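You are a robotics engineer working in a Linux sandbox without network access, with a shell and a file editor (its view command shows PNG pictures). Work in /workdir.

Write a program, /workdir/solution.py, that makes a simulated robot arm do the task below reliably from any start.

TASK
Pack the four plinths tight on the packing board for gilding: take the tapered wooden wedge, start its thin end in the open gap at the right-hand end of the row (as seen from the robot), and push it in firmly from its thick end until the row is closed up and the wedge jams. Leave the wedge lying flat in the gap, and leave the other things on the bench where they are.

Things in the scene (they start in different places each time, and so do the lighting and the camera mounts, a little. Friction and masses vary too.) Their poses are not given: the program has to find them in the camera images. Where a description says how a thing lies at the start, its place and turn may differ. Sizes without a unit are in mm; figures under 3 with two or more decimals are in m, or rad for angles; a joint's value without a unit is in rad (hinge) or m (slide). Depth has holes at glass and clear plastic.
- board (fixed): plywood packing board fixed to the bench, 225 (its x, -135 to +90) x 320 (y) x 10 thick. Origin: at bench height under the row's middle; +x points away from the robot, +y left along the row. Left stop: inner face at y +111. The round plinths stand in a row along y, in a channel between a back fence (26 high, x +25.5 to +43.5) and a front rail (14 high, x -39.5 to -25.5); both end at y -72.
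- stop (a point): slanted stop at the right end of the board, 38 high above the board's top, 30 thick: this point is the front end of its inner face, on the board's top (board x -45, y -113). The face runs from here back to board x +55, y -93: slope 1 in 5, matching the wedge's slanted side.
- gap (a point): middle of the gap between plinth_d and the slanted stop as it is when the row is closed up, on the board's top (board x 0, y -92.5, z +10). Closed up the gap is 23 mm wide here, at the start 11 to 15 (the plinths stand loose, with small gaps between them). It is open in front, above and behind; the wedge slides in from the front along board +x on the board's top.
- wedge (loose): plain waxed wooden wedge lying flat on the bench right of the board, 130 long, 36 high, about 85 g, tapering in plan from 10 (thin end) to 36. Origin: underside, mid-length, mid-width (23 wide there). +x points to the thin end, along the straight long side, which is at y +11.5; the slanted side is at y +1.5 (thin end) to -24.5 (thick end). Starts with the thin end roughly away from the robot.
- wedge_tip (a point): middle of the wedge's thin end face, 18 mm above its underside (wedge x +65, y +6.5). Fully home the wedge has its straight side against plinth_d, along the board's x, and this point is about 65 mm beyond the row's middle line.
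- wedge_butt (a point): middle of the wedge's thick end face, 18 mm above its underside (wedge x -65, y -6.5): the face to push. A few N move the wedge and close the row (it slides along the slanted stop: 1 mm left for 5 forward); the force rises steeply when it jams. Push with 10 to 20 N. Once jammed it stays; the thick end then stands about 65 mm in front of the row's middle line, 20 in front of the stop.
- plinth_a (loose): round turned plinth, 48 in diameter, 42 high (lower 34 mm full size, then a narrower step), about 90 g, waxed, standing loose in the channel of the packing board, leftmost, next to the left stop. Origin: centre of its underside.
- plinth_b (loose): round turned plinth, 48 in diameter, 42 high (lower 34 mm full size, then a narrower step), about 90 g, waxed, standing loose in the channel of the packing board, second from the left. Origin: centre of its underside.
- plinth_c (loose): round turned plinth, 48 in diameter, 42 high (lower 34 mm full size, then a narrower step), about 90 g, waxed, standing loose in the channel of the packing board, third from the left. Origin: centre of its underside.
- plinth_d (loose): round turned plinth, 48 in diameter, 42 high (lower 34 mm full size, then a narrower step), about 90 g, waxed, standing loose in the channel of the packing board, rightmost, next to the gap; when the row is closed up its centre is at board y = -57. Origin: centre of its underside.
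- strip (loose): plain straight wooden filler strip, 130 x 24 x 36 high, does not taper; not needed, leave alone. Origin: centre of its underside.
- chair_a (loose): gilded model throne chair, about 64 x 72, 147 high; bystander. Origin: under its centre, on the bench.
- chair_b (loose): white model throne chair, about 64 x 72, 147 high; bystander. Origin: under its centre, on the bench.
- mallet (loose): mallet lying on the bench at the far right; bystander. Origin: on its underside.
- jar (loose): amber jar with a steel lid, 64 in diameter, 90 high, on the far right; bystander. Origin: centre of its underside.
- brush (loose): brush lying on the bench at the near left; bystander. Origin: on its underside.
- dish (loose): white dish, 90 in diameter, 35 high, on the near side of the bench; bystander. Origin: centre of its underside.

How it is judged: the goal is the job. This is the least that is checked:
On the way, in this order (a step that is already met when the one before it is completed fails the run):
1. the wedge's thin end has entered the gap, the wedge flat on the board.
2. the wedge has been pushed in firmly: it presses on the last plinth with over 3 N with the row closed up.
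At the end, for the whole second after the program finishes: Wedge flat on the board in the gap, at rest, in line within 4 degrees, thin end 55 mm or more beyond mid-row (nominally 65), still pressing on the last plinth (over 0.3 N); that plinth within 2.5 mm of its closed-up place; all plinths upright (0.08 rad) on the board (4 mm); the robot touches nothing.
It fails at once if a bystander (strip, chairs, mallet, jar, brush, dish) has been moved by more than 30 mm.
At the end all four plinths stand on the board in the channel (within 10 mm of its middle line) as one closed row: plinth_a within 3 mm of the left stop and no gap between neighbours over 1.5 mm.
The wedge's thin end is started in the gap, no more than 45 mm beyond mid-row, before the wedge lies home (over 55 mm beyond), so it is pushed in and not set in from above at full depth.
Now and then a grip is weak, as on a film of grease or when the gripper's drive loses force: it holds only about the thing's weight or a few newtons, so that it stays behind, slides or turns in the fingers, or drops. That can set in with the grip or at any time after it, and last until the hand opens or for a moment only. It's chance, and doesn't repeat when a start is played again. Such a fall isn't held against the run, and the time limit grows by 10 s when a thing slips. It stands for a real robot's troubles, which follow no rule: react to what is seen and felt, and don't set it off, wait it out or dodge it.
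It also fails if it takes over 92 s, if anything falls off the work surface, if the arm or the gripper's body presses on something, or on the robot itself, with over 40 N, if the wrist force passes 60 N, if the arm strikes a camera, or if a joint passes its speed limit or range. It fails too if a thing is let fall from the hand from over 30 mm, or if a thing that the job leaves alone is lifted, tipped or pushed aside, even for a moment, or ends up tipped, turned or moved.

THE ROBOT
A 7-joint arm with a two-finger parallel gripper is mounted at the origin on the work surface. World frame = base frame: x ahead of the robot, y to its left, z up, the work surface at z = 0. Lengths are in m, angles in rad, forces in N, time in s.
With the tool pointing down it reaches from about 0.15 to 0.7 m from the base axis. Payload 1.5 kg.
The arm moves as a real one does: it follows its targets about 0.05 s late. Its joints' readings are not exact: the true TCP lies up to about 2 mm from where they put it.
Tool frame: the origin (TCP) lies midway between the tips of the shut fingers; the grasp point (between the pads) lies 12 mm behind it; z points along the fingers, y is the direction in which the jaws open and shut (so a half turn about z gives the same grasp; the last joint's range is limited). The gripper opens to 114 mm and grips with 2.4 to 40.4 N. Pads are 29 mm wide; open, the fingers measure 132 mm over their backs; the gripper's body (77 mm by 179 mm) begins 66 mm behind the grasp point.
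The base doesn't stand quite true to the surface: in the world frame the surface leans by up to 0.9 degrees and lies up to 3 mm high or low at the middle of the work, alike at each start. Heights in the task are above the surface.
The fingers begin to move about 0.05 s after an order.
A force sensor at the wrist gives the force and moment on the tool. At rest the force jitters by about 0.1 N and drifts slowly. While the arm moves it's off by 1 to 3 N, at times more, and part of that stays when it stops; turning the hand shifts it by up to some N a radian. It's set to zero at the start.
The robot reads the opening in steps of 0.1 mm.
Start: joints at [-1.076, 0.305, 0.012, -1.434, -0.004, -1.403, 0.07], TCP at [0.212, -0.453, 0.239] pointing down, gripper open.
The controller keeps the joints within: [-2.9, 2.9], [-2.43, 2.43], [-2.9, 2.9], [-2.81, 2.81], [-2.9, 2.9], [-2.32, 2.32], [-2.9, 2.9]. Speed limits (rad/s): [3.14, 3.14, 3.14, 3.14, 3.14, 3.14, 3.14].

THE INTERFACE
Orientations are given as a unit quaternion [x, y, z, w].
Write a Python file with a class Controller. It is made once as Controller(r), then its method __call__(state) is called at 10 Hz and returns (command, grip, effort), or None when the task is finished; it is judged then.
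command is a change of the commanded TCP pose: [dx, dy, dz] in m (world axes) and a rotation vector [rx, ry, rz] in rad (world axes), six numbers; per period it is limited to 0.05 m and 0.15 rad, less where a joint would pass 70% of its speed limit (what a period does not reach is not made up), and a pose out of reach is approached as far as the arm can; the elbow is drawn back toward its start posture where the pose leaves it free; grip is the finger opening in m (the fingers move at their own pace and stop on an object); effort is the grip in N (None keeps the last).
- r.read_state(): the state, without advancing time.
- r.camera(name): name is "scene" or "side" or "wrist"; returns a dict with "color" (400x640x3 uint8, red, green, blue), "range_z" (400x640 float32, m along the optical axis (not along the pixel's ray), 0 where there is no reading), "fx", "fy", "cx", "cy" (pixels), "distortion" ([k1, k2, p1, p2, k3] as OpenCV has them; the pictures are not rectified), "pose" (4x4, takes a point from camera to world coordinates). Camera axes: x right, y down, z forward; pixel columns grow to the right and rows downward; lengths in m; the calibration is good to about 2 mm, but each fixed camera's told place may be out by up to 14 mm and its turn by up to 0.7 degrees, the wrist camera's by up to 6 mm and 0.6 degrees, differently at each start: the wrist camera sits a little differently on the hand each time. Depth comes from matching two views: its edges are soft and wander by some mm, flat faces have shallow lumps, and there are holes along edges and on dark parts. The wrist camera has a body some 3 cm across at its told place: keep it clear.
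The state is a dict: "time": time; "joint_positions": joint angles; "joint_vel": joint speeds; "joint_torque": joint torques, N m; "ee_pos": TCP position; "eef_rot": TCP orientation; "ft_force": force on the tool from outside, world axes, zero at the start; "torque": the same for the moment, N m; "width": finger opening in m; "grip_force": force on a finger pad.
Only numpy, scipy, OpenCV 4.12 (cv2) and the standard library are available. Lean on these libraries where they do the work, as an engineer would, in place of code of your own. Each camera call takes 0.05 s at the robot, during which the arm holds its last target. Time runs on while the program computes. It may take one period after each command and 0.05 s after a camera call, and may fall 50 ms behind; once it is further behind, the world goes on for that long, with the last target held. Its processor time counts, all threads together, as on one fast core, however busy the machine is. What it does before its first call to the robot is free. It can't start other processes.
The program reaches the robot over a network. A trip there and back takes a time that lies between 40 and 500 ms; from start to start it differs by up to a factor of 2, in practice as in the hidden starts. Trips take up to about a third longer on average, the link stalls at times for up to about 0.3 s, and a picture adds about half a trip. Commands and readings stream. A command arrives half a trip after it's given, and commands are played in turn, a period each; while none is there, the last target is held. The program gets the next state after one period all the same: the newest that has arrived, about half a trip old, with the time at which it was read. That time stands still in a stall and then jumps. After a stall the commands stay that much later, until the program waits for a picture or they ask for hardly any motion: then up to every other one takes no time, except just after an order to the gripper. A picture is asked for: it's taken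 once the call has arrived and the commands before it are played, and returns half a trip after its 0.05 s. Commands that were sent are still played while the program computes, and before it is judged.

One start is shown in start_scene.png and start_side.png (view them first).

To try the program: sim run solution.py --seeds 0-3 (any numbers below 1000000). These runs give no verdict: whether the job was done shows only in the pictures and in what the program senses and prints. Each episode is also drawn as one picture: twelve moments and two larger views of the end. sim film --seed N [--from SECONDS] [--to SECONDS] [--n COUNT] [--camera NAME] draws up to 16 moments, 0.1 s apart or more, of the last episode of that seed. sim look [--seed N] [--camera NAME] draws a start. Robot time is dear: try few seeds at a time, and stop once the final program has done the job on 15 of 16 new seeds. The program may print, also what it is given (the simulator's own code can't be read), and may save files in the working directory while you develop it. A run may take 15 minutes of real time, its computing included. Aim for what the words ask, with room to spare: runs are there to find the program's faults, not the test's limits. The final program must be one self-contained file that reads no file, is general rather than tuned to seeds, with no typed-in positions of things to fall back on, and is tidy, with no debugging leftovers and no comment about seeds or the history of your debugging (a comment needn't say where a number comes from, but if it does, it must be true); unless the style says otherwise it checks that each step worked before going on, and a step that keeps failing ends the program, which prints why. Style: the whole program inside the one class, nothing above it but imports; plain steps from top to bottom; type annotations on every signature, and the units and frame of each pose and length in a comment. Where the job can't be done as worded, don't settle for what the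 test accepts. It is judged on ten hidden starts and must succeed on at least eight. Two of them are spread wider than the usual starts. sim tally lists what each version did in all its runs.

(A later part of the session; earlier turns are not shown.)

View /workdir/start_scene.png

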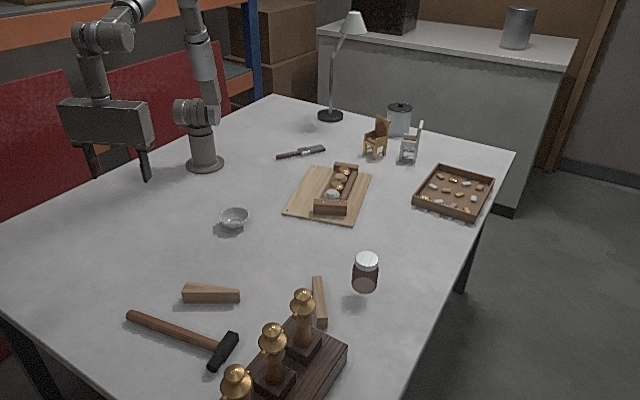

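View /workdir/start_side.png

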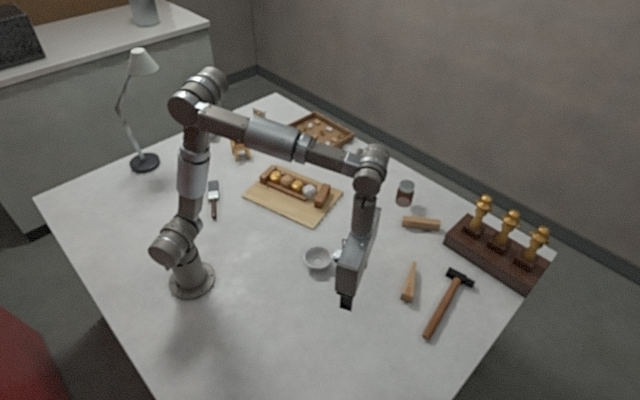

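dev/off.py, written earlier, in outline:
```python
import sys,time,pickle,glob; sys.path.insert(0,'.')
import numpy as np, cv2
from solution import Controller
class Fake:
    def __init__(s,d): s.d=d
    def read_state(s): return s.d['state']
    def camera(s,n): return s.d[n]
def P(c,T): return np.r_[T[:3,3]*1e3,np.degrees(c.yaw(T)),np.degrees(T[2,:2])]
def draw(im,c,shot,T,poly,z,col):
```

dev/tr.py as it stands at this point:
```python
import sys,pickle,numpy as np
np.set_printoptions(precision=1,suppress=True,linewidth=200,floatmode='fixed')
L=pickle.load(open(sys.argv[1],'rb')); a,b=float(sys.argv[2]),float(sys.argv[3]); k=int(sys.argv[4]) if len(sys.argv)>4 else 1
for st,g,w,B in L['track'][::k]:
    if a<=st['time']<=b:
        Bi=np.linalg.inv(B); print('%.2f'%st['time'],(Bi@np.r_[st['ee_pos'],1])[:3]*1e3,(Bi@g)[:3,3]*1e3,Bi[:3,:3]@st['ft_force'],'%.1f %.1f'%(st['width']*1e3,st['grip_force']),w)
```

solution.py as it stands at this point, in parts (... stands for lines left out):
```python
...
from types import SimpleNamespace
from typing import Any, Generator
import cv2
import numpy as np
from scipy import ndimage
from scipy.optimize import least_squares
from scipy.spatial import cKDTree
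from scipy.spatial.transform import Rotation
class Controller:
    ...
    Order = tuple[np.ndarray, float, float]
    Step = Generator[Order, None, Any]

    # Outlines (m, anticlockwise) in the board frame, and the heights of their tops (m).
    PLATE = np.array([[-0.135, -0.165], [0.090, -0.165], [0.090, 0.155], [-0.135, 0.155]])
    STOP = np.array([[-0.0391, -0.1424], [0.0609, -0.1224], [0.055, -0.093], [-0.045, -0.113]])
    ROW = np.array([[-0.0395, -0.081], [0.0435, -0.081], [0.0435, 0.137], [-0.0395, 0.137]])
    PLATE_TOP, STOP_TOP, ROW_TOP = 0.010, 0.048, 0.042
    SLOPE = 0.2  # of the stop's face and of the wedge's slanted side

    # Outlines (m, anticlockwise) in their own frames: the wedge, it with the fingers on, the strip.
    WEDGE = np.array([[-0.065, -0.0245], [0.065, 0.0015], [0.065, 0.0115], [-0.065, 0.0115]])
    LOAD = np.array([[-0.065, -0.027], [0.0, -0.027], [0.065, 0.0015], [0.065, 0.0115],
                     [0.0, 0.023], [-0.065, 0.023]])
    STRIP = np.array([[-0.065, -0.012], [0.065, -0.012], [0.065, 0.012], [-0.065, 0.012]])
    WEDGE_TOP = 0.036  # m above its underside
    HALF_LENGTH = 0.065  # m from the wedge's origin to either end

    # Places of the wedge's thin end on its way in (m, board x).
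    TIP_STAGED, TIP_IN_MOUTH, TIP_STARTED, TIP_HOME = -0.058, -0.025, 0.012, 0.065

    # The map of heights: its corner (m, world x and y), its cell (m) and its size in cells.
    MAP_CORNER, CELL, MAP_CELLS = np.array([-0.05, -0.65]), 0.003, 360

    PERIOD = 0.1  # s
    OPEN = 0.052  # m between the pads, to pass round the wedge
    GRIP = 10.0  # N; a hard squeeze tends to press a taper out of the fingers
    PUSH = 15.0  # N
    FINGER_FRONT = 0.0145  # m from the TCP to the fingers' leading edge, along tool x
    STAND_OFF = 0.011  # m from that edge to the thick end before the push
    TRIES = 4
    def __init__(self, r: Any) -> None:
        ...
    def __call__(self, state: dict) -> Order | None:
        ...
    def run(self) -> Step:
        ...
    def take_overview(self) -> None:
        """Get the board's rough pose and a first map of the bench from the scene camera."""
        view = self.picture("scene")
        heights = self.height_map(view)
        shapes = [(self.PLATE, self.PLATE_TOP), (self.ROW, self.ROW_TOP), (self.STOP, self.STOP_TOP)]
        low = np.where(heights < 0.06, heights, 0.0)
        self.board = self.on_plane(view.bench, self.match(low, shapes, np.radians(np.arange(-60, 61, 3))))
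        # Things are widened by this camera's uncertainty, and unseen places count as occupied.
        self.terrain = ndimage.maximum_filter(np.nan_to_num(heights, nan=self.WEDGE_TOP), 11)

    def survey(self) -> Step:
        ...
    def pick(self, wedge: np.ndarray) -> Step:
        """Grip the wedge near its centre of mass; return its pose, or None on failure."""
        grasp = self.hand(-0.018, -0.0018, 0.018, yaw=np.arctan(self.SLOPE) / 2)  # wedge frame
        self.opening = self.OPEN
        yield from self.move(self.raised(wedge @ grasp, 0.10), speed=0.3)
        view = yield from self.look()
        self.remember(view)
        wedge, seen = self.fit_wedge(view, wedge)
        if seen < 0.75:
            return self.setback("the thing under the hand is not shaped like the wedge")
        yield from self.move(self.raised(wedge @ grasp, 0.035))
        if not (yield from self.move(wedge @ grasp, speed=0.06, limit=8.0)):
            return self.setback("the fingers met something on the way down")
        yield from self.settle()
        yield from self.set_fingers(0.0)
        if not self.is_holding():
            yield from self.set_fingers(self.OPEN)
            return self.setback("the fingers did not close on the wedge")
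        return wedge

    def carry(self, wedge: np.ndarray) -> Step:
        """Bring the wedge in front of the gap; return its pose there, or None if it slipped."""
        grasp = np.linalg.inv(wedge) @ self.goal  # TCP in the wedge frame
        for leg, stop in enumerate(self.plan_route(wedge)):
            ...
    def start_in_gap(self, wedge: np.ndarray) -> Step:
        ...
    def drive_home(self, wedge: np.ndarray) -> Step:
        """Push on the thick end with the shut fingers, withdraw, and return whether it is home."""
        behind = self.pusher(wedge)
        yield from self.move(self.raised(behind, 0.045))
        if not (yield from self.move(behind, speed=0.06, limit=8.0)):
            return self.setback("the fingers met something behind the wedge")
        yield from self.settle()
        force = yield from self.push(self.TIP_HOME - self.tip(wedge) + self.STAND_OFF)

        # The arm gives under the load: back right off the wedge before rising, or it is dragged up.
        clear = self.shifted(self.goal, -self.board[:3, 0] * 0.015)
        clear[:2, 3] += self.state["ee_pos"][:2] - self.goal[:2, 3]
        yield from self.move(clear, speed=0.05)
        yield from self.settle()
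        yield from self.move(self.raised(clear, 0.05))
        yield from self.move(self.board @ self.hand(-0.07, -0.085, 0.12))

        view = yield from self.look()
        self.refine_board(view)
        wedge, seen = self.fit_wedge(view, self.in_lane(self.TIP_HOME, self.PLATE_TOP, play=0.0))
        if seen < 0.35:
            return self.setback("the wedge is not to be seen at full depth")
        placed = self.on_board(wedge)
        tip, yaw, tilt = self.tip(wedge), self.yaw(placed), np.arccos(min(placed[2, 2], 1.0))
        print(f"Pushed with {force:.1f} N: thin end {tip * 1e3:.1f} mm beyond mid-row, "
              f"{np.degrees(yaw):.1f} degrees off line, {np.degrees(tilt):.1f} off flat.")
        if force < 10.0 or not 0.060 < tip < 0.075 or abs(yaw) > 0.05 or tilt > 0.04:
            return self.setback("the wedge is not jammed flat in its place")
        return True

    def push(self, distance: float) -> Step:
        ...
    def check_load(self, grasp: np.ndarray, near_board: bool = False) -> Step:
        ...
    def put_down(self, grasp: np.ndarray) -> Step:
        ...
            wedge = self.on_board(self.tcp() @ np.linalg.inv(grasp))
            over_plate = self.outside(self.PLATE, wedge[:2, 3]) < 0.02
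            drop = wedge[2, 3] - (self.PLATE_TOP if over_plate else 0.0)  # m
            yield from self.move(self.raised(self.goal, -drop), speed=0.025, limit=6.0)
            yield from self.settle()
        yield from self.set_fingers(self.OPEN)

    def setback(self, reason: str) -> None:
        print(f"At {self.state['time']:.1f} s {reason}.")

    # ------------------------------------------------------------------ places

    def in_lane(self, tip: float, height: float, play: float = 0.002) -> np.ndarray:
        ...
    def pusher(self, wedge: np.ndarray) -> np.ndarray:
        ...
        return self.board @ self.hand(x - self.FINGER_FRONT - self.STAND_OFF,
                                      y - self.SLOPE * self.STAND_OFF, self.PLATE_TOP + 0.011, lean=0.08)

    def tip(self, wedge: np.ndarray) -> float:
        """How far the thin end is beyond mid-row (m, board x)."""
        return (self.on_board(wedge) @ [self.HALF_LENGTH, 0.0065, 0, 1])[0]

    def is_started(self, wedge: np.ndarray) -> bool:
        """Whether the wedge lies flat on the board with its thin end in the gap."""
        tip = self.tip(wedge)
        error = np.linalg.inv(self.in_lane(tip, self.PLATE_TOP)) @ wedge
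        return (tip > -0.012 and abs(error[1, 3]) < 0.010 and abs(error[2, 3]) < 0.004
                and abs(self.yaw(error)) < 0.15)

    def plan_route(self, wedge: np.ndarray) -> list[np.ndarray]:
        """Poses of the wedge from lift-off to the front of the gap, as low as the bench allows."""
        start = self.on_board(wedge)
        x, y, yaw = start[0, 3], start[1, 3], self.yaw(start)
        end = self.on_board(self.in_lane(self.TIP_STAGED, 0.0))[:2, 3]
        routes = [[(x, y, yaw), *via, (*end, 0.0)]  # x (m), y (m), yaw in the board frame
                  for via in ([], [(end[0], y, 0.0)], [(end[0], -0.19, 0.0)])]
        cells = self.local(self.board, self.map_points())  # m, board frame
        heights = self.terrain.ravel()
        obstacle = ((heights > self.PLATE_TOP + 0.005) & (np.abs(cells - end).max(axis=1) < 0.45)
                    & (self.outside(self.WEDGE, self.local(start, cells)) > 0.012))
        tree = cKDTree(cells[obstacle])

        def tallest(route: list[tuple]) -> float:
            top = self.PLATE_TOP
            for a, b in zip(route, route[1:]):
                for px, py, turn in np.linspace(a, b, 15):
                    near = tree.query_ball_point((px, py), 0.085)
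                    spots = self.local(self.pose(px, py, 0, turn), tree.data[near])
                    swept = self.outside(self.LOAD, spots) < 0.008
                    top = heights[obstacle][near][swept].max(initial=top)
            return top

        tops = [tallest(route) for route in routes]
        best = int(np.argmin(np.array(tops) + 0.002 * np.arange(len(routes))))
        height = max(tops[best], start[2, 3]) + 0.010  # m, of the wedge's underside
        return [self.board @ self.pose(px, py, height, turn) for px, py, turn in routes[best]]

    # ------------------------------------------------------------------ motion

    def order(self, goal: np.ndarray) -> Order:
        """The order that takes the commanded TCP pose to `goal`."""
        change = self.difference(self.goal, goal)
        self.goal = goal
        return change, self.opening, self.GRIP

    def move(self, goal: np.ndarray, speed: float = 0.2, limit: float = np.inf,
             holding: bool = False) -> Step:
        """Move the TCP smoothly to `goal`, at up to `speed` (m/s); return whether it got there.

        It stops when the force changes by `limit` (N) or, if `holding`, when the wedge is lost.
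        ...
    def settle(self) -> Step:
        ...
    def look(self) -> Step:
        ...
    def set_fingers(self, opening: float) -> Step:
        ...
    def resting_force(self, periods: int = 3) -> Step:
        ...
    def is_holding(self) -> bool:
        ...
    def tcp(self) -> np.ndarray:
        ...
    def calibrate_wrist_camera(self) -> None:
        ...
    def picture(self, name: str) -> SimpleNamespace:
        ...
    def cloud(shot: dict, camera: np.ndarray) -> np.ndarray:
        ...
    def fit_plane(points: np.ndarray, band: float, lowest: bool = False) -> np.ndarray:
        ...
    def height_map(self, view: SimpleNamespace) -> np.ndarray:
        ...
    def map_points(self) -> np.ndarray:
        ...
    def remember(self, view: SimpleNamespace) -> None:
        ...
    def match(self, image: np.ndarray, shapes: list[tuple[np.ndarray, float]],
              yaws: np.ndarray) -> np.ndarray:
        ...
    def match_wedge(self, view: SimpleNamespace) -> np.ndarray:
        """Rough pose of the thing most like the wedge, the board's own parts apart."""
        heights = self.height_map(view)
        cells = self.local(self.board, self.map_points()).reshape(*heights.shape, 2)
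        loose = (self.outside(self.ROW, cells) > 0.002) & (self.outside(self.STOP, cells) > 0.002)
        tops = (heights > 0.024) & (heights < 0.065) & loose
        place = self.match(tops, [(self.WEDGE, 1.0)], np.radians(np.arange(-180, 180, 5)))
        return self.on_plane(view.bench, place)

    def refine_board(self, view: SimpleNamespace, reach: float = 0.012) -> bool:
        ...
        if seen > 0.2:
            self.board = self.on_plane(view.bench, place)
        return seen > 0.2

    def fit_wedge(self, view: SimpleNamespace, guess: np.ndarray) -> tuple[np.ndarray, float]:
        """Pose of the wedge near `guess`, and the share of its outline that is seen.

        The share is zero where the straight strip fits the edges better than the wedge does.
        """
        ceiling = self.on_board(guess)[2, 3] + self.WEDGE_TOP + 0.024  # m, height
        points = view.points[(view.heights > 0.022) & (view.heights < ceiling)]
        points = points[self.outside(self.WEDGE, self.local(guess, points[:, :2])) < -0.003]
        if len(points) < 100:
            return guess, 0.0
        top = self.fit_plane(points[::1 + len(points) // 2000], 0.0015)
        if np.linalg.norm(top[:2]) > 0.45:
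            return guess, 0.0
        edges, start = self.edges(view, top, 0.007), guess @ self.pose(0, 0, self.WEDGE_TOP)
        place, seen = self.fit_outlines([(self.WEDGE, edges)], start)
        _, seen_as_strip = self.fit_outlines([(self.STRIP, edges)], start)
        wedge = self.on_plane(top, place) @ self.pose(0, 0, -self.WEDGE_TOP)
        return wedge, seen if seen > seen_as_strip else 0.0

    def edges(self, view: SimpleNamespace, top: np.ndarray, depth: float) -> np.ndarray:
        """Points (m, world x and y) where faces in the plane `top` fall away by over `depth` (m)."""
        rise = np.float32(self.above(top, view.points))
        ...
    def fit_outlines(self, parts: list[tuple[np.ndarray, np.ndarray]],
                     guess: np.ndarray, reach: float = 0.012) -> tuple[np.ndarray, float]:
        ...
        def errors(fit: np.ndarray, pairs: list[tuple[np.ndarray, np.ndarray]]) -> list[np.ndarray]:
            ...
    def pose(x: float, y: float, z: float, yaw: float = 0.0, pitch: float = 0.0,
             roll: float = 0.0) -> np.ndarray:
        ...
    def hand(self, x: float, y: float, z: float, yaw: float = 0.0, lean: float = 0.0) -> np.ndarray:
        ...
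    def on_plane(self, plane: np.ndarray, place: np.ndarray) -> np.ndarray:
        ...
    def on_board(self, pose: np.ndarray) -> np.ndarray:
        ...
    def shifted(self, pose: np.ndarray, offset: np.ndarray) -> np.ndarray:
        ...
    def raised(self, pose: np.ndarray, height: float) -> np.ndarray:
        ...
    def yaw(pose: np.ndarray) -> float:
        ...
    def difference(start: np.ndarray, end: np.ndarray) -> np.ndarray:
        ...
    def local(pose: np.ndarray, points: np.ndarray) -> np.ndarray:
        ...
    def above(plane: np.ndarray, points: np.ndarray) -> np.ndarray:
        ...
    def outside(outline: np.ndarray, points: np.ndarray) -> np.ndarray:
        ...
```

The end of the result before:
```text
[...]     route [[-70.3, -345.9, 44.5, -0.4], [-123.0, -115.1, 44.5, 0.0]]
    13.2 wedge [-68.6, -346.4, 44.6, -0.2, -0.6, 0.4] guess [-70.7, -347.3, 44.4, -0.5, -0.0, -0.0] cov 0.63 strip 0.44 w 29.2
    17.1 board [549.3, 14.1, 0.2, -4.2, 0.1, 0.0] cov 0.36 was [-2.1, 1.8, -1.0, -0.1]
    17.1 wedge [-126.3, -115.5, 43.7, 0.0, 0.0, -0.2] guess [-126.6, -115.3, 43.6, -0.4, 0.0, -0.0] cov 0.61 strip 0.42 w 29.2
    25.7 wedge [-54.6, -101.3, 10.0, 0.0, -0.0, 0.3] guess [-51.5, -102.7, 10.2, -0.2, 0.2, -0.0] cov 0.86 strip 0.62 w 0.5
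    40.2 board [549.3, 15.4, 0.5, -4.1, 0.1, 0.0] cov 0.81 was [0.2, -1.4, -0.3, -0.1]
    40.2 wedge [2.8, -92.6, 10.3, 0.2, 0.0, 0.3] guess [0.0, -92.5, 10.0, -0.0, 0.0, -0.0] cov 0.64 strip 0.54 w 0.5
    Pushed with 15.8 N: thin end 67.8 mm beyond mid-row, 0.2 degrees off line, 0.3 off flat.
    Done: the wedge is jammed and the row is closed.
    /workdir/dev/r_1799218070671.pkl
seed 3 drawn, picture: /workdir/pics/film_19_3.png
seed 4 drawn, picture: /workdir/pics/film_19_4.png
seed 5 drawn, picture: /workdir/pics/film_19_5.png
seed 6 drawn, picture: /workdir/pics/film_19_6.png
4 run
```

```bash
cd /workdir; cat > dev/ter.py <<'E'
import sys; sys.path.insert(0,'dev')
from off import *
ims=[]; c=Controller(Fake(G[0]))
for f in sys.argv[1:]:
    L=pickle.load(open(f,'rb'))
    for T,r,B in L.get('routes',[]):
        im=cv2.resize(cv2.applyColorMap(np.clip(T/.06*255,0,255).astype(np.uint8),cv2.COLORMAP_TURBO),None,fx=3,fy=3,interpolation=0)
        for p in r:
            q=c.LOAD@p[:2,:2].T+p[:2,3]; cv2.polylines(im,[np.int32((q-c.MAP_CORNER)*1000+1)],True,(255,255,255))
        ims.append(im[100:800,250:900].transpose(1,0,2)[::-1,::-1])
while len(ims)%3: ims.append(ims[0]*0)
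cv2.imwrite('dev/b.png',np.vstack([np.hstack(ims[i:i+3]) for i in range(0,len(ims),3)]))
E
python3 dev/ter.py dev/r_17992180*.pkl; python3 dev/tr.py dev/r_1799218070671.pkl 32 39 2
```

View /workdir/dev/b.png

View /workdir/pics/film_19_6.png

```text
32.17 [-77.3 -97.4  21.0] [-74.3 -95.9  21.0] [-1.5 -0.2 -0.0] 0.5 0.6 drive_home/push
32.36 [-76.1 -97.2  21.0] [-73.1 -95.6  21.0] [-1.5 -0.4  0.2] 0.5 0.5 drive_home/push
32.57 [-75.5 -97.0  20.9] [-71.9 -95.4  21.0] [-2.4 -0.3  0.7] 0.5 1.0 drive_home/push
32.77 [-75.1 -96.8  20.7] [-70.7 -95.2  21.0] [-3.8 -0.4  1.4] 0.5 1.8 drive_home/push
32.98 [-74.6 -96.6  20.5] [-69.5 -94.9  21.0] [-5.8 -0.5  2.5] 0.5 2.7 drive_home/push
33.15 [-74.4 -96.5  20.3] [-68.3 -94.7  21.0] [-6.6 -0.6  3.1] 0.5 3.2 drive_home/push
33.38 [-74.2 -96.4  20.1] [-67.1 -94.4  21.0] [-7.8 -0.4  3.8] 0.5 3.7 drive_home/push
33.57 [-73.9 -96.3  19.9] [-65.9 -94.2  21.0] [-8.4 -0.2  4.2] 0.5 4.0 drive_home/push
33.77 [-73.7 -96.2  19.7] [-64.7 -94.0  21.0] [-9.3  0.1  5.0] 0.5 4.5 drive_home/push
33.94 [-73.5 -96.1  19.6] [-63.5 -93.7  21.0] [-9.9  0.1  5.7] 0.5 4.9 drive_home/push
34.17 [-73.5 -96.2  19.3] [-62.3 -93.5  21.0] [-10.9   0.2   5.9] 0.5 5.4 drive_home/push
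34.36 [-73.4 -96.2  19.1] [-61.1 -93.2  21.0] [-11.7   0.5   6.3] 0.5 5.9 drive_home/push
34.58 [-73.4 -96.2  18.9] [-59.9 -93.0  21.0] [-12.9   1.0   7.0] 0.5 6.4 drive_home/push
34.77 [-73.4 -96.2  18.6] [-58.7 -92.8  21.0] [-14.2   0.7   7.6] 0.5 6.9 drive_home/push
34.96 [-73.3 -96.2  18.4] [-58.7 -92.8  21.0] [-15.1   0.6   7.1] 0.5 7.1 drive_home/push/resting_force
35.17 [-73.1 -96.2  18.2] [-58.7 -92.8  21.0] [-16.0   0.5   8.5] 0.5 7.8 drive_home/push/resting_force
35.36 [-73.1 -96.2  18.2] [-58.7 -92.8  21.0] [-16.1   0.4   8.5] 0.5 7.9 drive_home/push/resting_force
35.58 [-73.1 -96.2  18.2] [-58.7 -92.8  21.0] [-16.1   0.3   8.6] 0.5 7.9 drive_home/push/resting_force
35.77 [-73.1 -96.2  18.2] [-61.1 -93.0  21.0] [-16.2   0.2   8.6] 0.5 7.9 drive_home/move
35.98 [-73.1 -96.2  18.2] [-67.3 -93.8  21.0] [-16.3   0.2   8.6] 0.5 7.9 drive_home/move
36.17 [-73.1 -96.2  18.2] [-75.5 -94.7  21.0] [-16.3   0.2   8.7] 0.5 7.9 drive_home/move
36.33 [-73.2 -96.2  17.7] [-83.1 -95.6  21.0] [-11.5  -0.0   4.3] 0.5 5.6 drive_home/move
36.40 [-73.2 -96.2  17.7] [-87.5 -96.1  21.0] [-8.6 -0.5  1.3] 0.5 4.2 drive_home/move
36.77 [-76.1 -92.3  21.2] [-88.1 -96.2  21.0] [ 0.6  0.2 -0.4] 0.5 0.0 drive_home/settle
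36.98 [-85.3 -96.1  21.3] [-88.1 -96.2  21.0] [-0.6  0.2 -0.3] 0.5 0.0 drive_home/settle
37.17 [-88.2 -98.5  21.2] [-88.1 -96.2  21.0] [-0.4  0.6 -0.5] 0.5 0.0 drive_home/settle
37.36 [-88.2 -98.6  21.2] [-88.1 -96.2  22.5] [ 0.0  0.0 -0.6] 0.5 0.0 drive_home/move
37.56 [-88.2 -97.9  21.2] [-88.1 -96.2  33.5] [-0.4  0.1 -0.4] 0.5 0.0 drive_home/move
37.76 [-89.3 -97.4  22.2] [-88.1 -96.2  50.4] [ 0.6  0.2 -1.0] 0.5 0.0 drive_home/move
37.97 [-90.3 -97.0  33.6] [-88.1 -96.2  65.2] [-0.2  0.6 -0.2] 0.5 0.0 drive_home/move
38.16 [-88.9 -97.1  50.6] [-88.1 -96.2  71.0] [-0.7  0.2 -0.1] 0.5 0.0 drive_home/move
38.38 [-88.4 -97.2  66.4] [-86.3 -95.1  75.7] [-0.3  0.2 -0.1] 0.5 0.0 drive_home/move
38.58 [-88.6 -97.2  71.3] [-81.8 -92.3  87.9] [-0.6  0.2 -0.6] 0.5 0.0 drive_home/move
38.73 [-87.4 -97.3  75.1] [-76.2 -88.9 103.1] [ 0.4 -0.2 -0.8] 0.5 0.0 drive_home/move
38.97 [-81.6 -94.0  90.2] [-71.7 -86.1 115.3] [-0.9  0.5 -1.1] 0.5 0.0 drive_home/move
```

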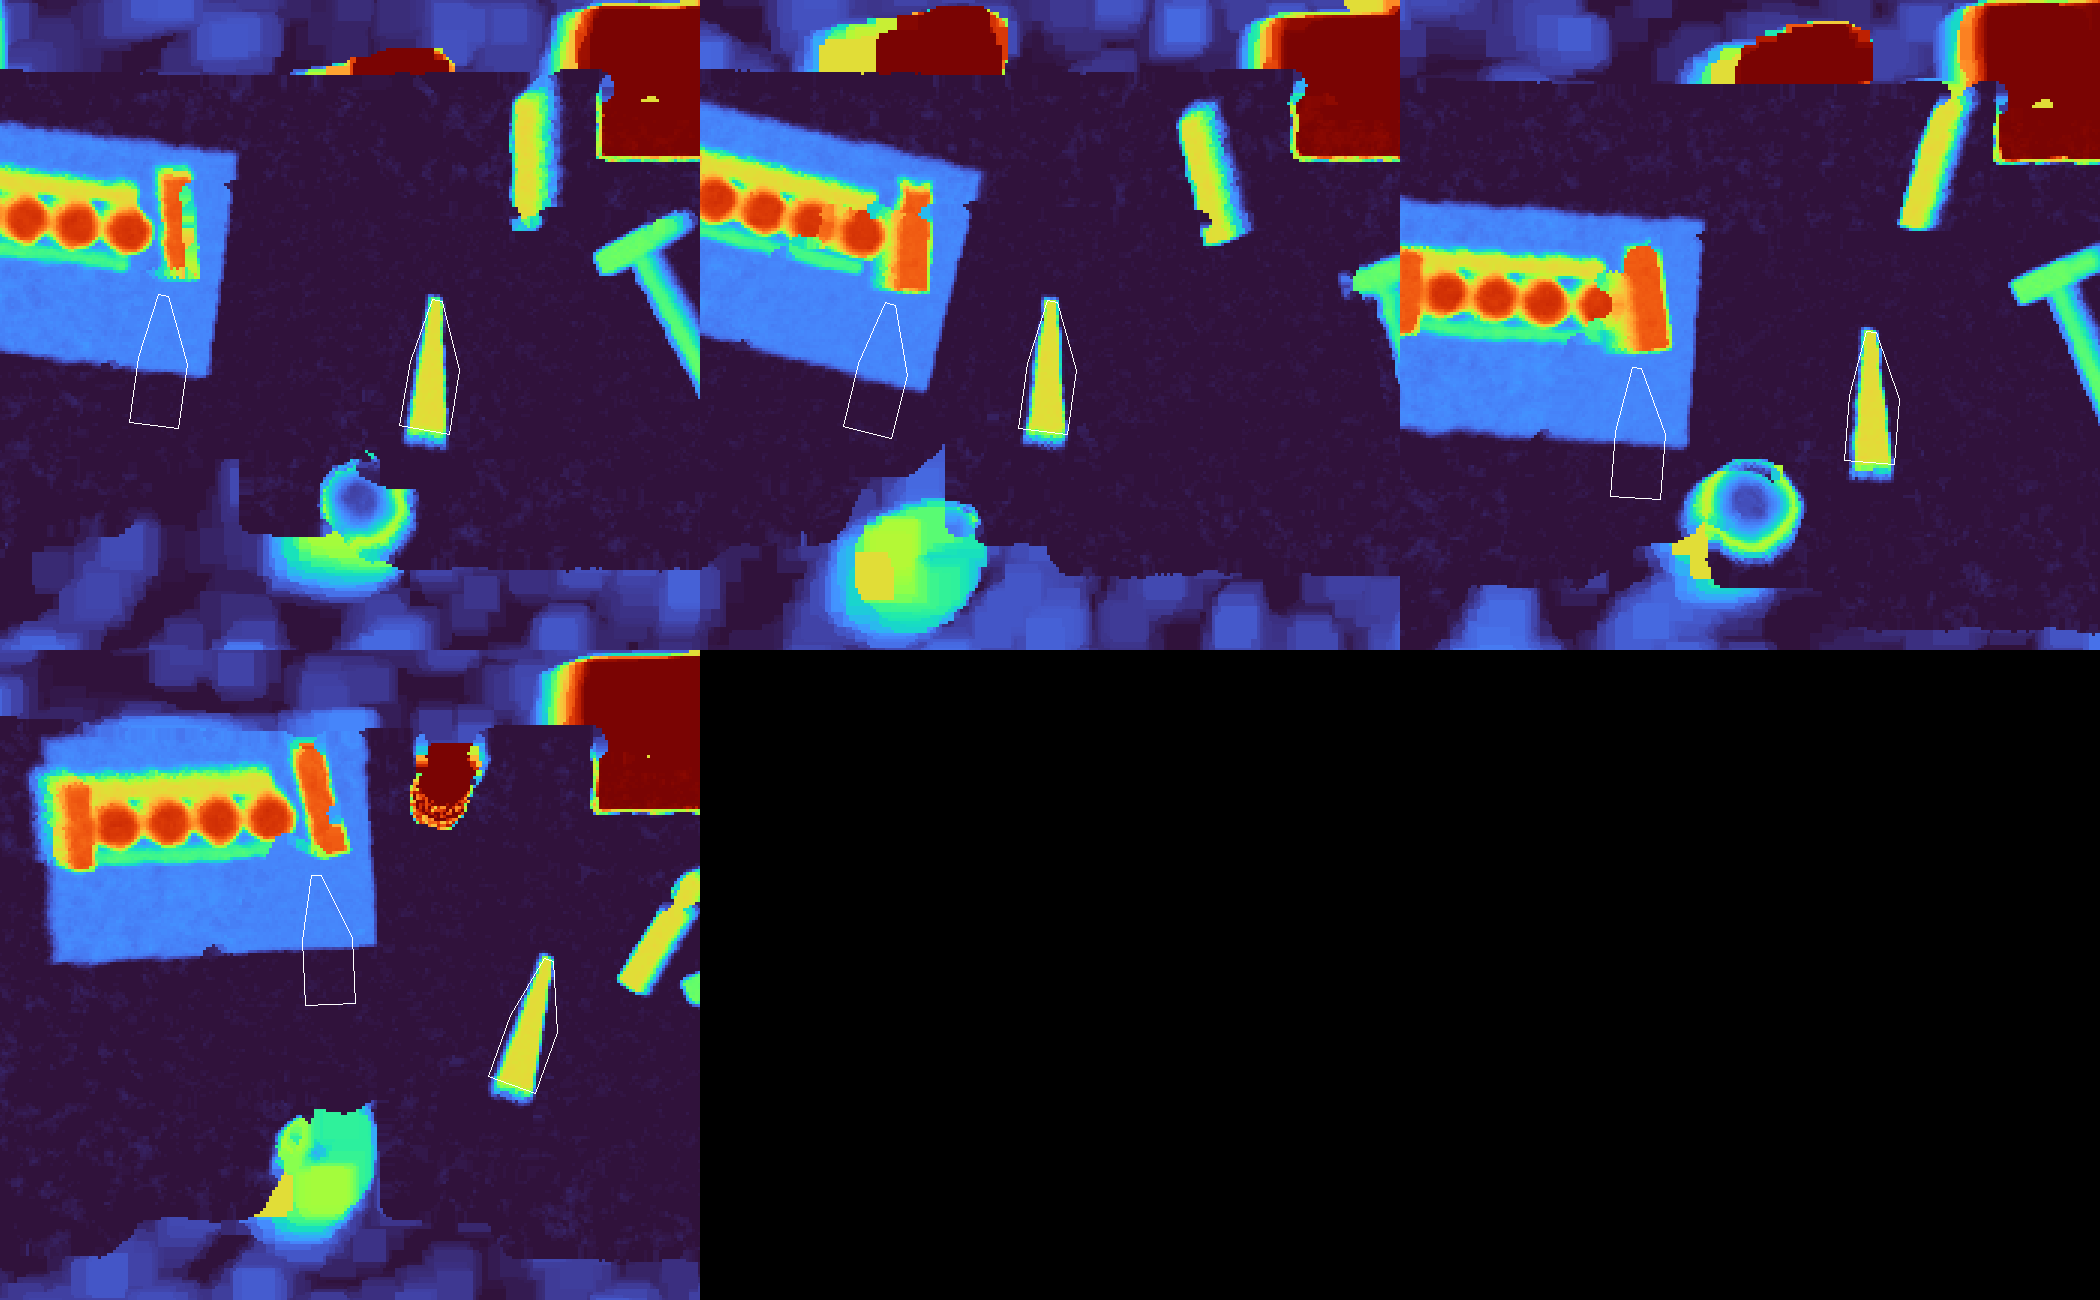

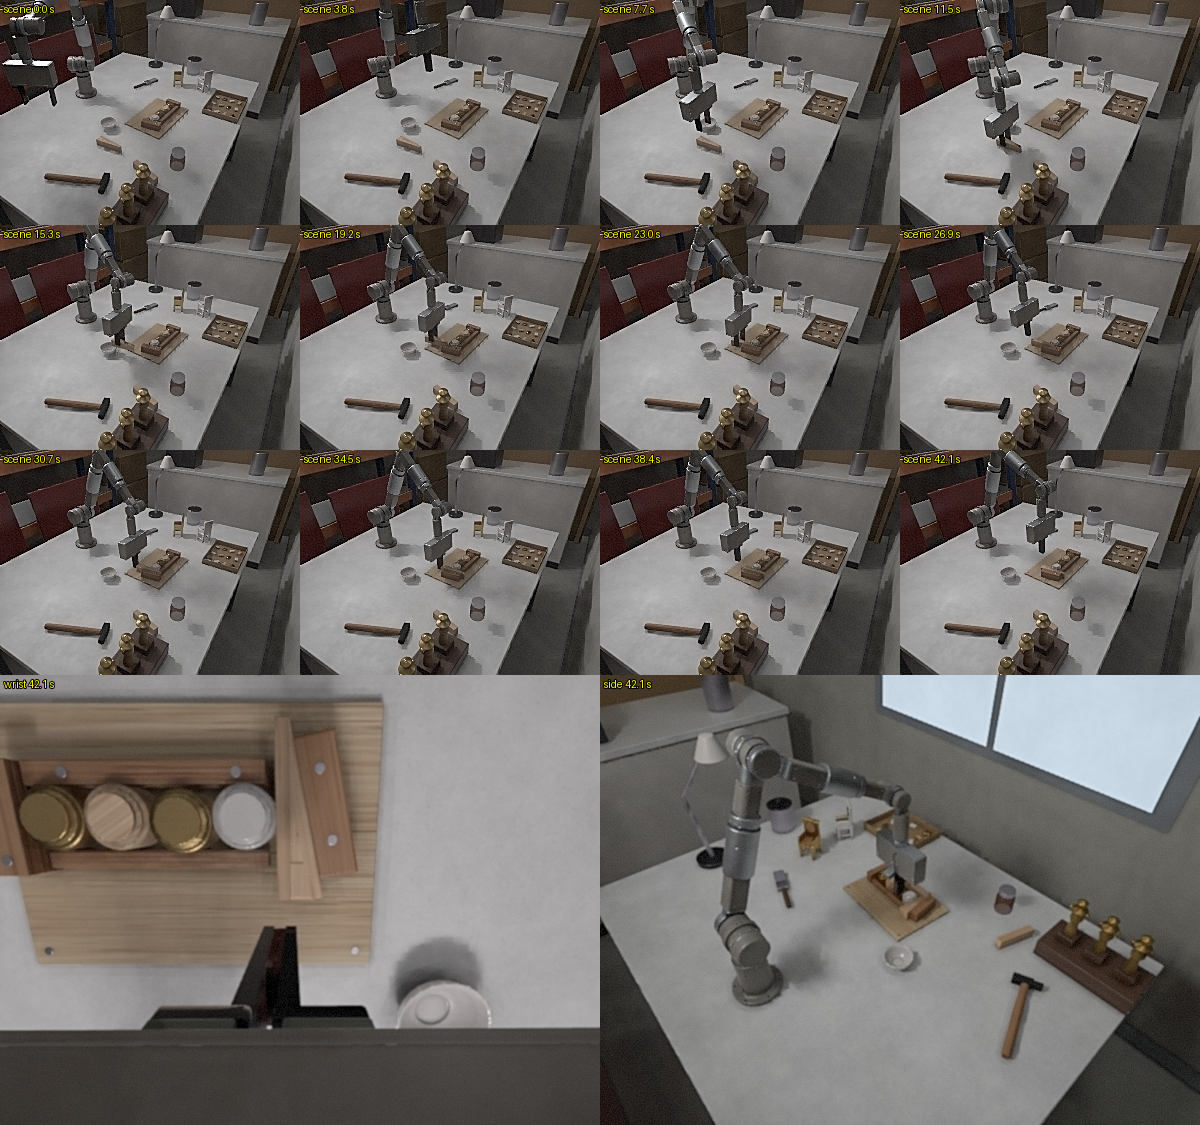

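```bash
cd /workdir; cat > dev/ed.py <<'E'
s=open('/workdir/solution.py').read()
def rep(a,b,n=1):
    global s
    assert s.count(a)==n,(a,s.count(a)); s=s.replace(a,b)
def between(a,b,new):
    global s
    i=s.index(a); j=s.index(b,i); s=s[:i]+new+s[j:]
def save(): open('/workdir/solution.py','w').write(s)
E
cd dev; python3 - <<'E'
from ed import *
rep("-0.058, -0.025, 0.012, 0.065","-0.058, -0.018, 0.012, 0.065")
between("    def is_started(","    # ------------------------------------------------------------------ motion",'''    def is_started(self, wedge: np.ndarray) -> bool:
        """Whether the wedge lies flat on the board with its thin end in the gap, fit to be pushed."""
        tip = self.tip(wedge)
        error = np.linalg.inv(self.in_lane(tip, self.PLATE_TOP)) @ wedge
        aside = error[1, 3] + self.HALF_LENGTH * self.yaw(error)  # m, of the thin end from the lane
        leeway = 0.012 if tip > 0.002 else 0.004  # m; short of mid-row it could butt on the plinth
        return tip > -0.02 and abs(aside) < leeway and abs(error[2, 3]) < 0.004 and abs(self.yaw(error)) < 0.15

    def plan_route(self, wedge: np.ndarray) -> list[np.ndarray]:
        """Poses of the wedge from lift-off to the front of the gap, as low as the bench allows."""
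        start = self.on_board(wedge)
        x, y, yaw = start[0, 3], start[1, 3], self.yaw(start)
        end = self.on_board(self.in_lane(self.TIP_STAGED, 0.0))[:2, 3]
        routes = [[(x, y, yaw), *via, (*end, 0.0)]  # x (m), y (m) and yaw in the board frame
                  for via in ([], [(end[0], y, 0.0)], [(end[0], -0.19, 0.0)])]

        # Obstacles: the board's known parts, and all else on the map but the wedge itself.
        # Thin rims read too low, so each of those counts as at least as high as the wedge.
        cells, heights = self.local(self.board, self.map_points()), self.terrain.ravel()  # m, board frame
        fitted = self.is_fitted_part(cells)
        other = ((heights > 0.015) & (self.outside(self.PLATE, cells) > 0)
                 & (self.outside(self.WEDGE, self.local(start, cells)) > 0.015))
        heights = np.where(fitted, self.PLINTH_TOP, np.maximum(heights, self.WEDGE_TOP))[fitted | other]
        tree = cKDTree(cells[fitted | other])

        def tallest(route: list[tuple]) -> float:
            top = self.PLATE_TOP
            for a, b in zip(route, route[1:]):
                for px, py, turn in np.linspace(a, b, 30):
                    near = tree.query_ball_point((px, py), 0.085)
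                    spots = self.local(self.pose(px, py, 0, turn), tree.data[near])
                    top = heights[near][self.outside(self.LOAD, spots) < 0.009].max(initial=top)
            return top

        top, route = min(((tallest(route), route) for route in routes), key=lambda pair: round(pair[0], 2))
        height = max(top, start[2, 3]) + 0.010  # m, of the wedge's underside
        return [self.board @ self.pose(px, py, height, turn) for px, py, turn in route]

    def is_fitted_part(self, points: np.ndarray) -> np.ndarray:
        """Which plan points (m, board frame) lie on the row or the stop."""
        return (self.outside(self.ROW, points) < 0.002) | (self.outside(self.STOP, points) < 0.002)

''')
rep("PLATE_TOP, STOP_TOP, ROW_TOP = 0.010, 0.048, 0.042","PLATE_TOP, STOP_TOP, PLINTH_TOP = 0.010, 0.048, 0.052")
rep("(self.ROW, self.ROW_TOP)","(self.ROW, 0.8 * self.PLINTH_TOP)")
rep("""        loose = (self.outside(self.ROW, cells) > 0.002) & (self.outside(self.STOP, cells) > 0.002)
        tops = (heights > 0.024) & (heights < 0.065) & loose
""","""        tops = (heights > 0.024) & (heights < 0.065) & ~self.is_fitted_part(cells)
""")
between("        yield from self.settle()\n        if self.is_holding():\n            wedge","    def setback",'''        yield from self.settle()
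        if self.state["width"] < 0.005:  # it has dropped out already
            return
        wedge = self.on_board(self.tcp() @ np.linalg.inv(grasp))
        over_plate = self.outside(self.PLATE, wedge[:2, 3]) < 0.02
        drop = wedge[2, 3] - (self.PLATE_TOP if over_plate else 0.0)  # m
        yield from self.move(self.raised(self.goal, -drop), speed=0.03, limit=6.0)
        yield from self.settle()
        yield from self.set_fingers(self.OPEN)

''')
rep("""        _, seen_as_strip = self.fit_outlines([(self.STRIP, edges)], start)
        wedge = self.on_plane(top, place) @ self.pose(0, 0, -self.WEDGE_TOP)
        return wedge, seen if seen > seen_as_strip else 0.0
""","""        wedge = self.on_plane(top, place) @ self.pose(0, 0, -self.WEDGE_TOP)
        on_bench = self.above(view.bench, wedge[:3, 3]) < 0.005
        if on_bench and self.fit_outlines([(self.STRIP, edges)], start)[1] > seen:
            return wedge, 0.0
        return wedge, seen
""")
rep("The share is zero where the straight strip fits the edges better than the wedge does.","The share is zero for a thing on the bench whose edges fit the straight strip better.")
save()
E
cd ..; cat > dev/inject.py <<'E'

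_Log=Controller
class Controller(_Log):
    """test only: loosens the fingers once, at a place chosen from the start"""
    n=0; done=False; mode=None
    def __call__(s,st):
        o=super().__call__(st)
        if o is None: return o
        w=s.where(); g=s.on_board(s.goal)[:3,3]
        if s.mode is None and w.startswith('carry'): s.mode=MODE(s); print('mode',s.mode)
        hit=(s.mode=='lift' and w=='carry/move') or (isinstance(s.mode,float) and w=='carry/move' and g[1]>s.mode) or (s.mode=='mouth' and w=='start_in_gap/move' and g[0]>-.125)
        if hit and not s.done: s.done=True; s.n=12 if s.mode=='lift' else 3; print('loosen at',st['time'],g)
        if s.n>0: s.n-=1; return o[0],0.033,o[2]
        return o
E
cat > dev/inj.sh <<'E'
cd /workdir; (cat solution.py dev/tail.py dev/inject.py; echo "MODE=lambda s: $2") > dev/inj_$1.py; sim run dev/inj_$1.py --seeds $1 > dev/inj_$1.txt
E
bash dev/inj.sh 4 -0.185; bash dev/inj.sh 6 "'mouth'"; bash dev/inj.sh 0 -0.15; bash dev/inj.sh 1 "'lift'"; cat dev/inj_[4601].txt
```

```text
seed 0: ran (61.7 s, 1.71 s of it while the program computed)
  peaks (forces smoothed over 0.04 s; joint_speed as a share of its limit): {'wrist_N': 18.5, 'joint_speed': 0.33}
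  printed:
    4.3 board [547.0, -42.0, 0.1, -16.4, 0.1, 0.4] cov 0.84 was [2.8, 1.8, 17.4, -1.6]
    4.3 wedge [-21.3, -272.6, -0.1, 26.8, -0.4, 2.3] guess [-19.5, -277.2, 0.0, 26.4, -0.0, 0.0] cov 0.77 strip 0.63 w 0.5
    7.5 wedge [-19.1, -277.8, 1.7, 26.6, -0.2, -1.1] guess [-21.3, -272.6, -0.1, 26.8, -0.4, 2.3] cov 0.98 strip 0.63 w 52.0
    route [[-19.1, -277.8, 46.0, 26.6], [-123.0, -277.8, 46.0, -0.0], [-123.0, -115.1, 46.0, -0.0]]
    mode -0.15
    13.0 wedge [-17.2, -276.0, 46.2, 25.6, -0.4, 1.2] guess [-19.1, -277.6, 46.2, 26.6, 0.0, 0.0] cov 0.67 strip 0.67 w 29.9
    loosen at 15.7 [-0.14352764 -0.14364836  0.06388588]
    17.4 board [549.1, -43.9, -0.2, -16.7, 0.1, 0.4] cov 0.34 was [-2.6, 1.2, 0.3, 0.2]
    17.4 wedge [-125.5, -114.2, 46.6, 0.2, -0.0, -0.0] guess [-125.5, -114.2, 46.6, 0.2, -0.0, -0.0] cov 0.00 strip -1.00 w 0.5
    At 17.8 s the wedge has moved in the fingers.
    21.8 board [547.2, -42.1, 0.3, -16.4, 0.1, 0.4] cov 0.77 was [2.3, -1.2, -0.5, -0.3]
    21.8 wedge [292.6, -471.4, 23.5, 106.7, -0.0, -1.1] guess [293.8, -475.0, 0.0, 101.4, -0.0, -0.0] cov 0.45 strip 0.45 w 0.5
    25.1 wedge [-143.7, -157.8, 9.7, -20.6, 7.3, -1.1] guess [-145.9, -151.2, 0.7, -18.6, 0.0, 0.1] cov 0.91 strip 0.91 w 0.5
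    28.8 wedge [-139.2, -154.3, 8.0, -20.6, 7.4, 3.6] guess [-143.7, -157.8, 9.7, -20.6, 7.3, -1.1] cov 0.96 strip 0.96 w 52.0
    route [[-139.2, -154.3, 20.0, -20.6], [-123.0, -115.1, 20.0, -0.0]]
    34.5 wedge [-138.0, -155.7, 19.8, -21.3, -0.1, -1.4] guess [-138.5, -154.3, 20.0, -20.6, 0.1, 0.0] cov 0.63 strip 0.63 w 29.7
    36.6 board [549.1, -44.4, -0.1, -16.7, 0.2, 0.4] cov 0.34 was [-2.4, 1.6, 0.4, 0.3]
    36.6 wedge [-124.9, -113.9, 20.5, 0.6, -0.1, 0.1] guess [-124.8, -114.1, 20.5, 0.3, -0.1, -0.0] cov 0.64 strip 0.64 w 29.7
    44.7 wedge [-52.8, -98.5, 9.6, 0.2, -0.0, 0.7] guess [-51.8, -101.3, 10.4, 0.0, 0.1, 0.0] cov 0.87 strip 0.87 w 0.5
    59.8 board [549.5, -42.5, 0.3, -16.4, 0.2, 0.4] cov 0.81 was [0.1, -1.9, -0.4, -0.3]
    59.8 wedge [2.9, -92.2, 10.1, 0.0, 0.0, 0.2] guess [0.0, -92.5, 10.0, 0.0, -0.0, 0.0] cov 0.62 strip 0.62 w 0.5
    Pushed with 15.9 N: thin end 67.9 mm beyond mid-row, 0.0 degrees off line, 0.2 off flat.
    Done: the wedge is jammed and the row is closed.
    /workdir/dev/r_1799218301015.pkl
seed 0 drawn, picture: /workdir/pics/film_22_0.png
1 run
seed 1: ran (56.44 s, 1.32 s of it while the program computed)
  peaks (forces smoothed over 0.04 s; joint_speed as a share of its limit): {'wrist_N': 17.89, 'joint_speed': 0.29}
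  printed:
    4.1 board [544.2, -11.6, -3.4, 15.7, 0.1, -0.1] cov 0.85 was [9.2, -0.2, -1.2, -0.7]
    4.1 wedge [-19.0, -288.0, -0.1, 38.2, -0.7, 2.6] guess [-15.8, -291.4, -0.0, 39.3, 0.0, 0.0] cov 0.89 strip 0.58 w 0.5
    8.1 wedge [-17.0, -295.8, 2.9, 37.9, -0.2, -1.2] guess [-19.0, -288.0, -0.1, 38.2, -0.7, 2.6] cov 0.99 strip 0.62 w 52.0
    route [[-17.0, -295.8, 46.0, 37.9], [-123.0, -295.8, 46.0, -0.0], [-123.0, -115.1, 46.0, -0.0]]
    mode lift
    loosen at 11.5833 [-0.03029516 -0.30795631  0.02225259]
    13.4 wedge [-16.9, -294.9, 3.0, 37.7, -0.2, 0.2] guess [-16.7, -295.7, 46.1, 37.9, 0.1, -0.0] cov 0.65 strip 0.46 w 1.7
    At 13.9 s the wedge slipped or met something on the way.
    18.2 board [544.2, -11.5, -3.2, 15.7, 0.1, -0.0] cov 0.87 was [-0.0, -0.0, -0.2, 0.1]
    18.2 wedge [-18.2, -287.5, -0.1, 37.5, -0.4, 2.4] guess [-15.5, -291.4, -0.0, 39.3, 0.0, -0.0] cov 0.88 strip 0.60 w 0.5
    21.3 wedge [-16.8, -295.6, 2.8, 37.5, -0.3, -1.1] guess [-18.2, -287.5, -0.1, 37.5, -0.4, 2.4] cov 0.99 strip 0.62 w 52.0
    route [[-16.8, -295.6, 46.0, 37.5], [-123.0, -295.6, 46.0, -0.0], [-123.0, -115.1, 46.0, -0.0]]
    26.6 wedge [-16.0, -294.1, 46.5, 37.3, -0.3, 1.2] guess [-16.7, -295.4, 45.9, 37.5, 0.0, 0.0] cov 0.61 strip 0.61 w 29.6
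    31.3 board [545.6, -14.7, -2.4, 15.7, 0.1, -0.1] cov 0.36 was [-0.5, 3.4, -0.7, -0.0]
    31.3 wedge [-123.7, -111.8, 45.0, 0.1, 0.1, -0.0] guess [-123.6, -111.5, 44.9, -0.0, 0.0, 0.1] cov 0.62 strip 0.62 w 29.6
    39.8 wedge [-52.2, -100.0, 9.9, 0.2, 0.0, 0.2] guess [-52.2, -100.8, 9.7, 0.1, 0.1, -0.0] cov 0.85 strip 0.85 w 0.5
    54.6 board [545.3, -13.7, -2.2, 15.7, 0.1, -0.1] cov 0.81 was [0.1, -1.0, -0.2, 0.0]
    54.6 wedge [3.6, -92.3, 10.2, -0.2, -0.0, 0.4] guess [0.0, -92.5, 10.0, 0.0, 0.0, 0.0] cov 0.63 strip 0.63 w 0.5
    Pushed with 15.5 N: thin end 68.6 mm beyond mid-row, -0.2 degrees off line, 0.4 off flat.
    Done: the wedge is jammed and the row is closed.
    /workdir/dev/r_1799218360787.pkl
seed 1 drawn, picture: /workdir/pics/film_23_1.png
1 run
seed 4: ran (33.04 s, 1.68 s of it while the program computed)
  peaks (forces smoothed over 0.04 s; joint_speed as a share of its limit): {'wrist_N': 26.72, 'joint_speed': 0.4}
  printed:
    5.2 board [628.0, 49.0, -5.8, -14.2, 0.1, -0.1] cov 0.82 was [-11.1, -0.1, 11.6, -0.8]
    5.2 wedge [-83.2, -278.1, -0.1, 6.0, -0.1, -0.3] guess [-82.9, -282.8, -0.0, 4.2, 0.0, -0.0] cov 0.88 strip 0.61 w 0.5
    8.6 wedge [-80.1, -277.9, -0.3, 6.3, 0.1, 0.1] guess [-83.2, -278.1, -0.1, 6.0, -0.1, -0.3] cov 0.98 strip 0.66 w 52.0
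    route [[-80.1, -277.9, 20.0, 6.3], [-123.0, -277.9, 20.0, 0.0], [-123.0, -115.1, 20.0, 0.0]]
    mode -0.185
    13.8 wedge [-78.3, -277.8, 19.8, 6.2, -0.3, 0.1] guess [-80.3, -278.0, 19.9, 6.3, -0.0, -0.0] cov 0.56 strip 0.56 w 29.0
    loosen at 15.7083 [-0.14315733 -0.17830608  0.03802423]
    At 17.6 s the wedge slipped or met something on the way.
    21.5 board [627.6, 49.2, -5.8, -14.3, 0.1, -0.0] cov 0.80 was [0.4, -0.1, -0.0, 0.1]
    21.5 wedge [133.2, -381.4, -0.0, -162.9, 0.8, -3.7] guess [140.3, -383.2, -0.0, -160.7, -0.0, 0.0] cov 0.00 strip 0.95 w 0.5
    24.5 wedge [-218.6, -217.5, -0.7, 159.2, 10.6, 1.1] guess [-213.8, -204.5, -0.4, 139.3, 0.0, -0.1] cov 0.34 strip 0.05 w 0.5
    27.6 wedge [141.1, -379.8, 0.8, 15.9, -0.3, 0.1] guess [144.8, -383.8, 1.0, 19.3, 0.0, 0.0] cov 0.00 strip 0.86 w 0.5
    31.0 wedge [-147.8, -235.0, -15.3, -12.1, -11.5, 0.3] guess [-145.9, -235.4, -1.0, -15.7, 0.0, -0.0] cov 0.16 strip 0.08 w 0.5
    Giving up: no wedge is to be seen lying flat
    /workdir/dev/r_1799218195251.pkl
seed 4 drawn, picture: /workdir/pics/film_20_4.png
1 run
seed 6: ran (38.52 s, 2.07 s of it while the program computed)
  peaks (forces smoothed over 0.04 s; joint_speed as a share of its limit): {'wrist_N': 3.6, 'joint_speed': 0.2}
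  printed:
    4.8 board [547.4, 16.0, -0.7, -4.3, 0.1, 0.0] cov 0.80 was [3.1, 6.3, 3.6, 1.3]
    4.8 wedge [-68.1, -344.0, 0.1, 0.5, -0.4, 2.3] guess [-69.5, -351.1, 0.0, -0.7, 0.0, 0.0] cov 0.88 strip 0.57 w 0.5
    7.9 wedge [-71.1, -346.0, 2.3, -0.4, 0.1, -0.2] guess [-68.1, -344.0, 0.1, 0.5, -0.4, 2.3] cov 0.99 strip 0.66 w 52.0
    route [[-71.1, -346.0, 46.0, -0.4], [-123.0, -346.0, 46.0, 0.0], [-123.0, -115.1, 46.0, 0.0]]
    mode mouth
    13.2 wedge [-68.4, -346.2, 46.1, 0.1, -0.7, 0.4] guess [-71.5, -347.3, 46.0, -0.5, -0.0, -0.0] cov 0.66 strip 0.66 w 29.4
    18.1 board [549.3, 14.1, 0.2, -4.2, 0.1, 0.0] cov 0.36 was [-2.0, 1.7, -1.0, -0.1]
    18.1 wedge [-134.8, -116.5, 41.8, -0.8, -2.0, -0.1] guess [-126.9, -115.4, 45.3, -0.4, -0.0, -0.1] cov 0.62 strip 0.62 w 27.9
    loosen at 18.75 [-0.12440755 -0.11252375  0.06262314]
    23.1 wedge [-126.8, -111.7, 11.2, 1.0, 9.9, 0.1] guess [-83.7, -107.6, 41.9, -0.1, -0.0, 0.0] cov 0.81 strip 0.81 w 0.5
    At 23.1 s the thin end is not in the gap.
    27.1 board [547.5, 15.9, -0.6, -4.6, 0.1, 0.1] cov 0.79 was [1.8, -1.7, 0.9, 0.3]
    27.1 wedge [168.8, -381.3, 0.2, -23.2, -0.3, 2.8] guess [168.7, -389.4, 0.0, -20.4, 0.0, 0.0] cov 0.00 strip 0.85 w 0.5
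    30.0 wedge [-127.9, -116.2, 12.5, 175.1, -11.3, 14.6] guess [-127.8, -98.8, -0.1, 174.6, -0.0, -0.1] cov 0.30 strip 0.30 w 0.5
    33.3 wedge [164.0, -382.7, 1.4, 156.2, 0.3, -1.0] guess [166.7, -383.3, 1.3, 159.6, -0.0, -0.0] cov 0.00 strip 0.83 w 0.5
    36.4 wedge [-126.5, -115.1, 10.2, 1.4, 9.9, -1.5] guess [-129.2, -114.0, -1.3, -0.4, -0.0, -0.0] cov 0.36 strip 0.36 w 0.5
    Giving up: no wedge is to be seen lying flat
    /workdir/dev/r_1799218236725.pkl
seed 6 drawn, picture: /workdir/pics/film_21_6.png
1 run
```

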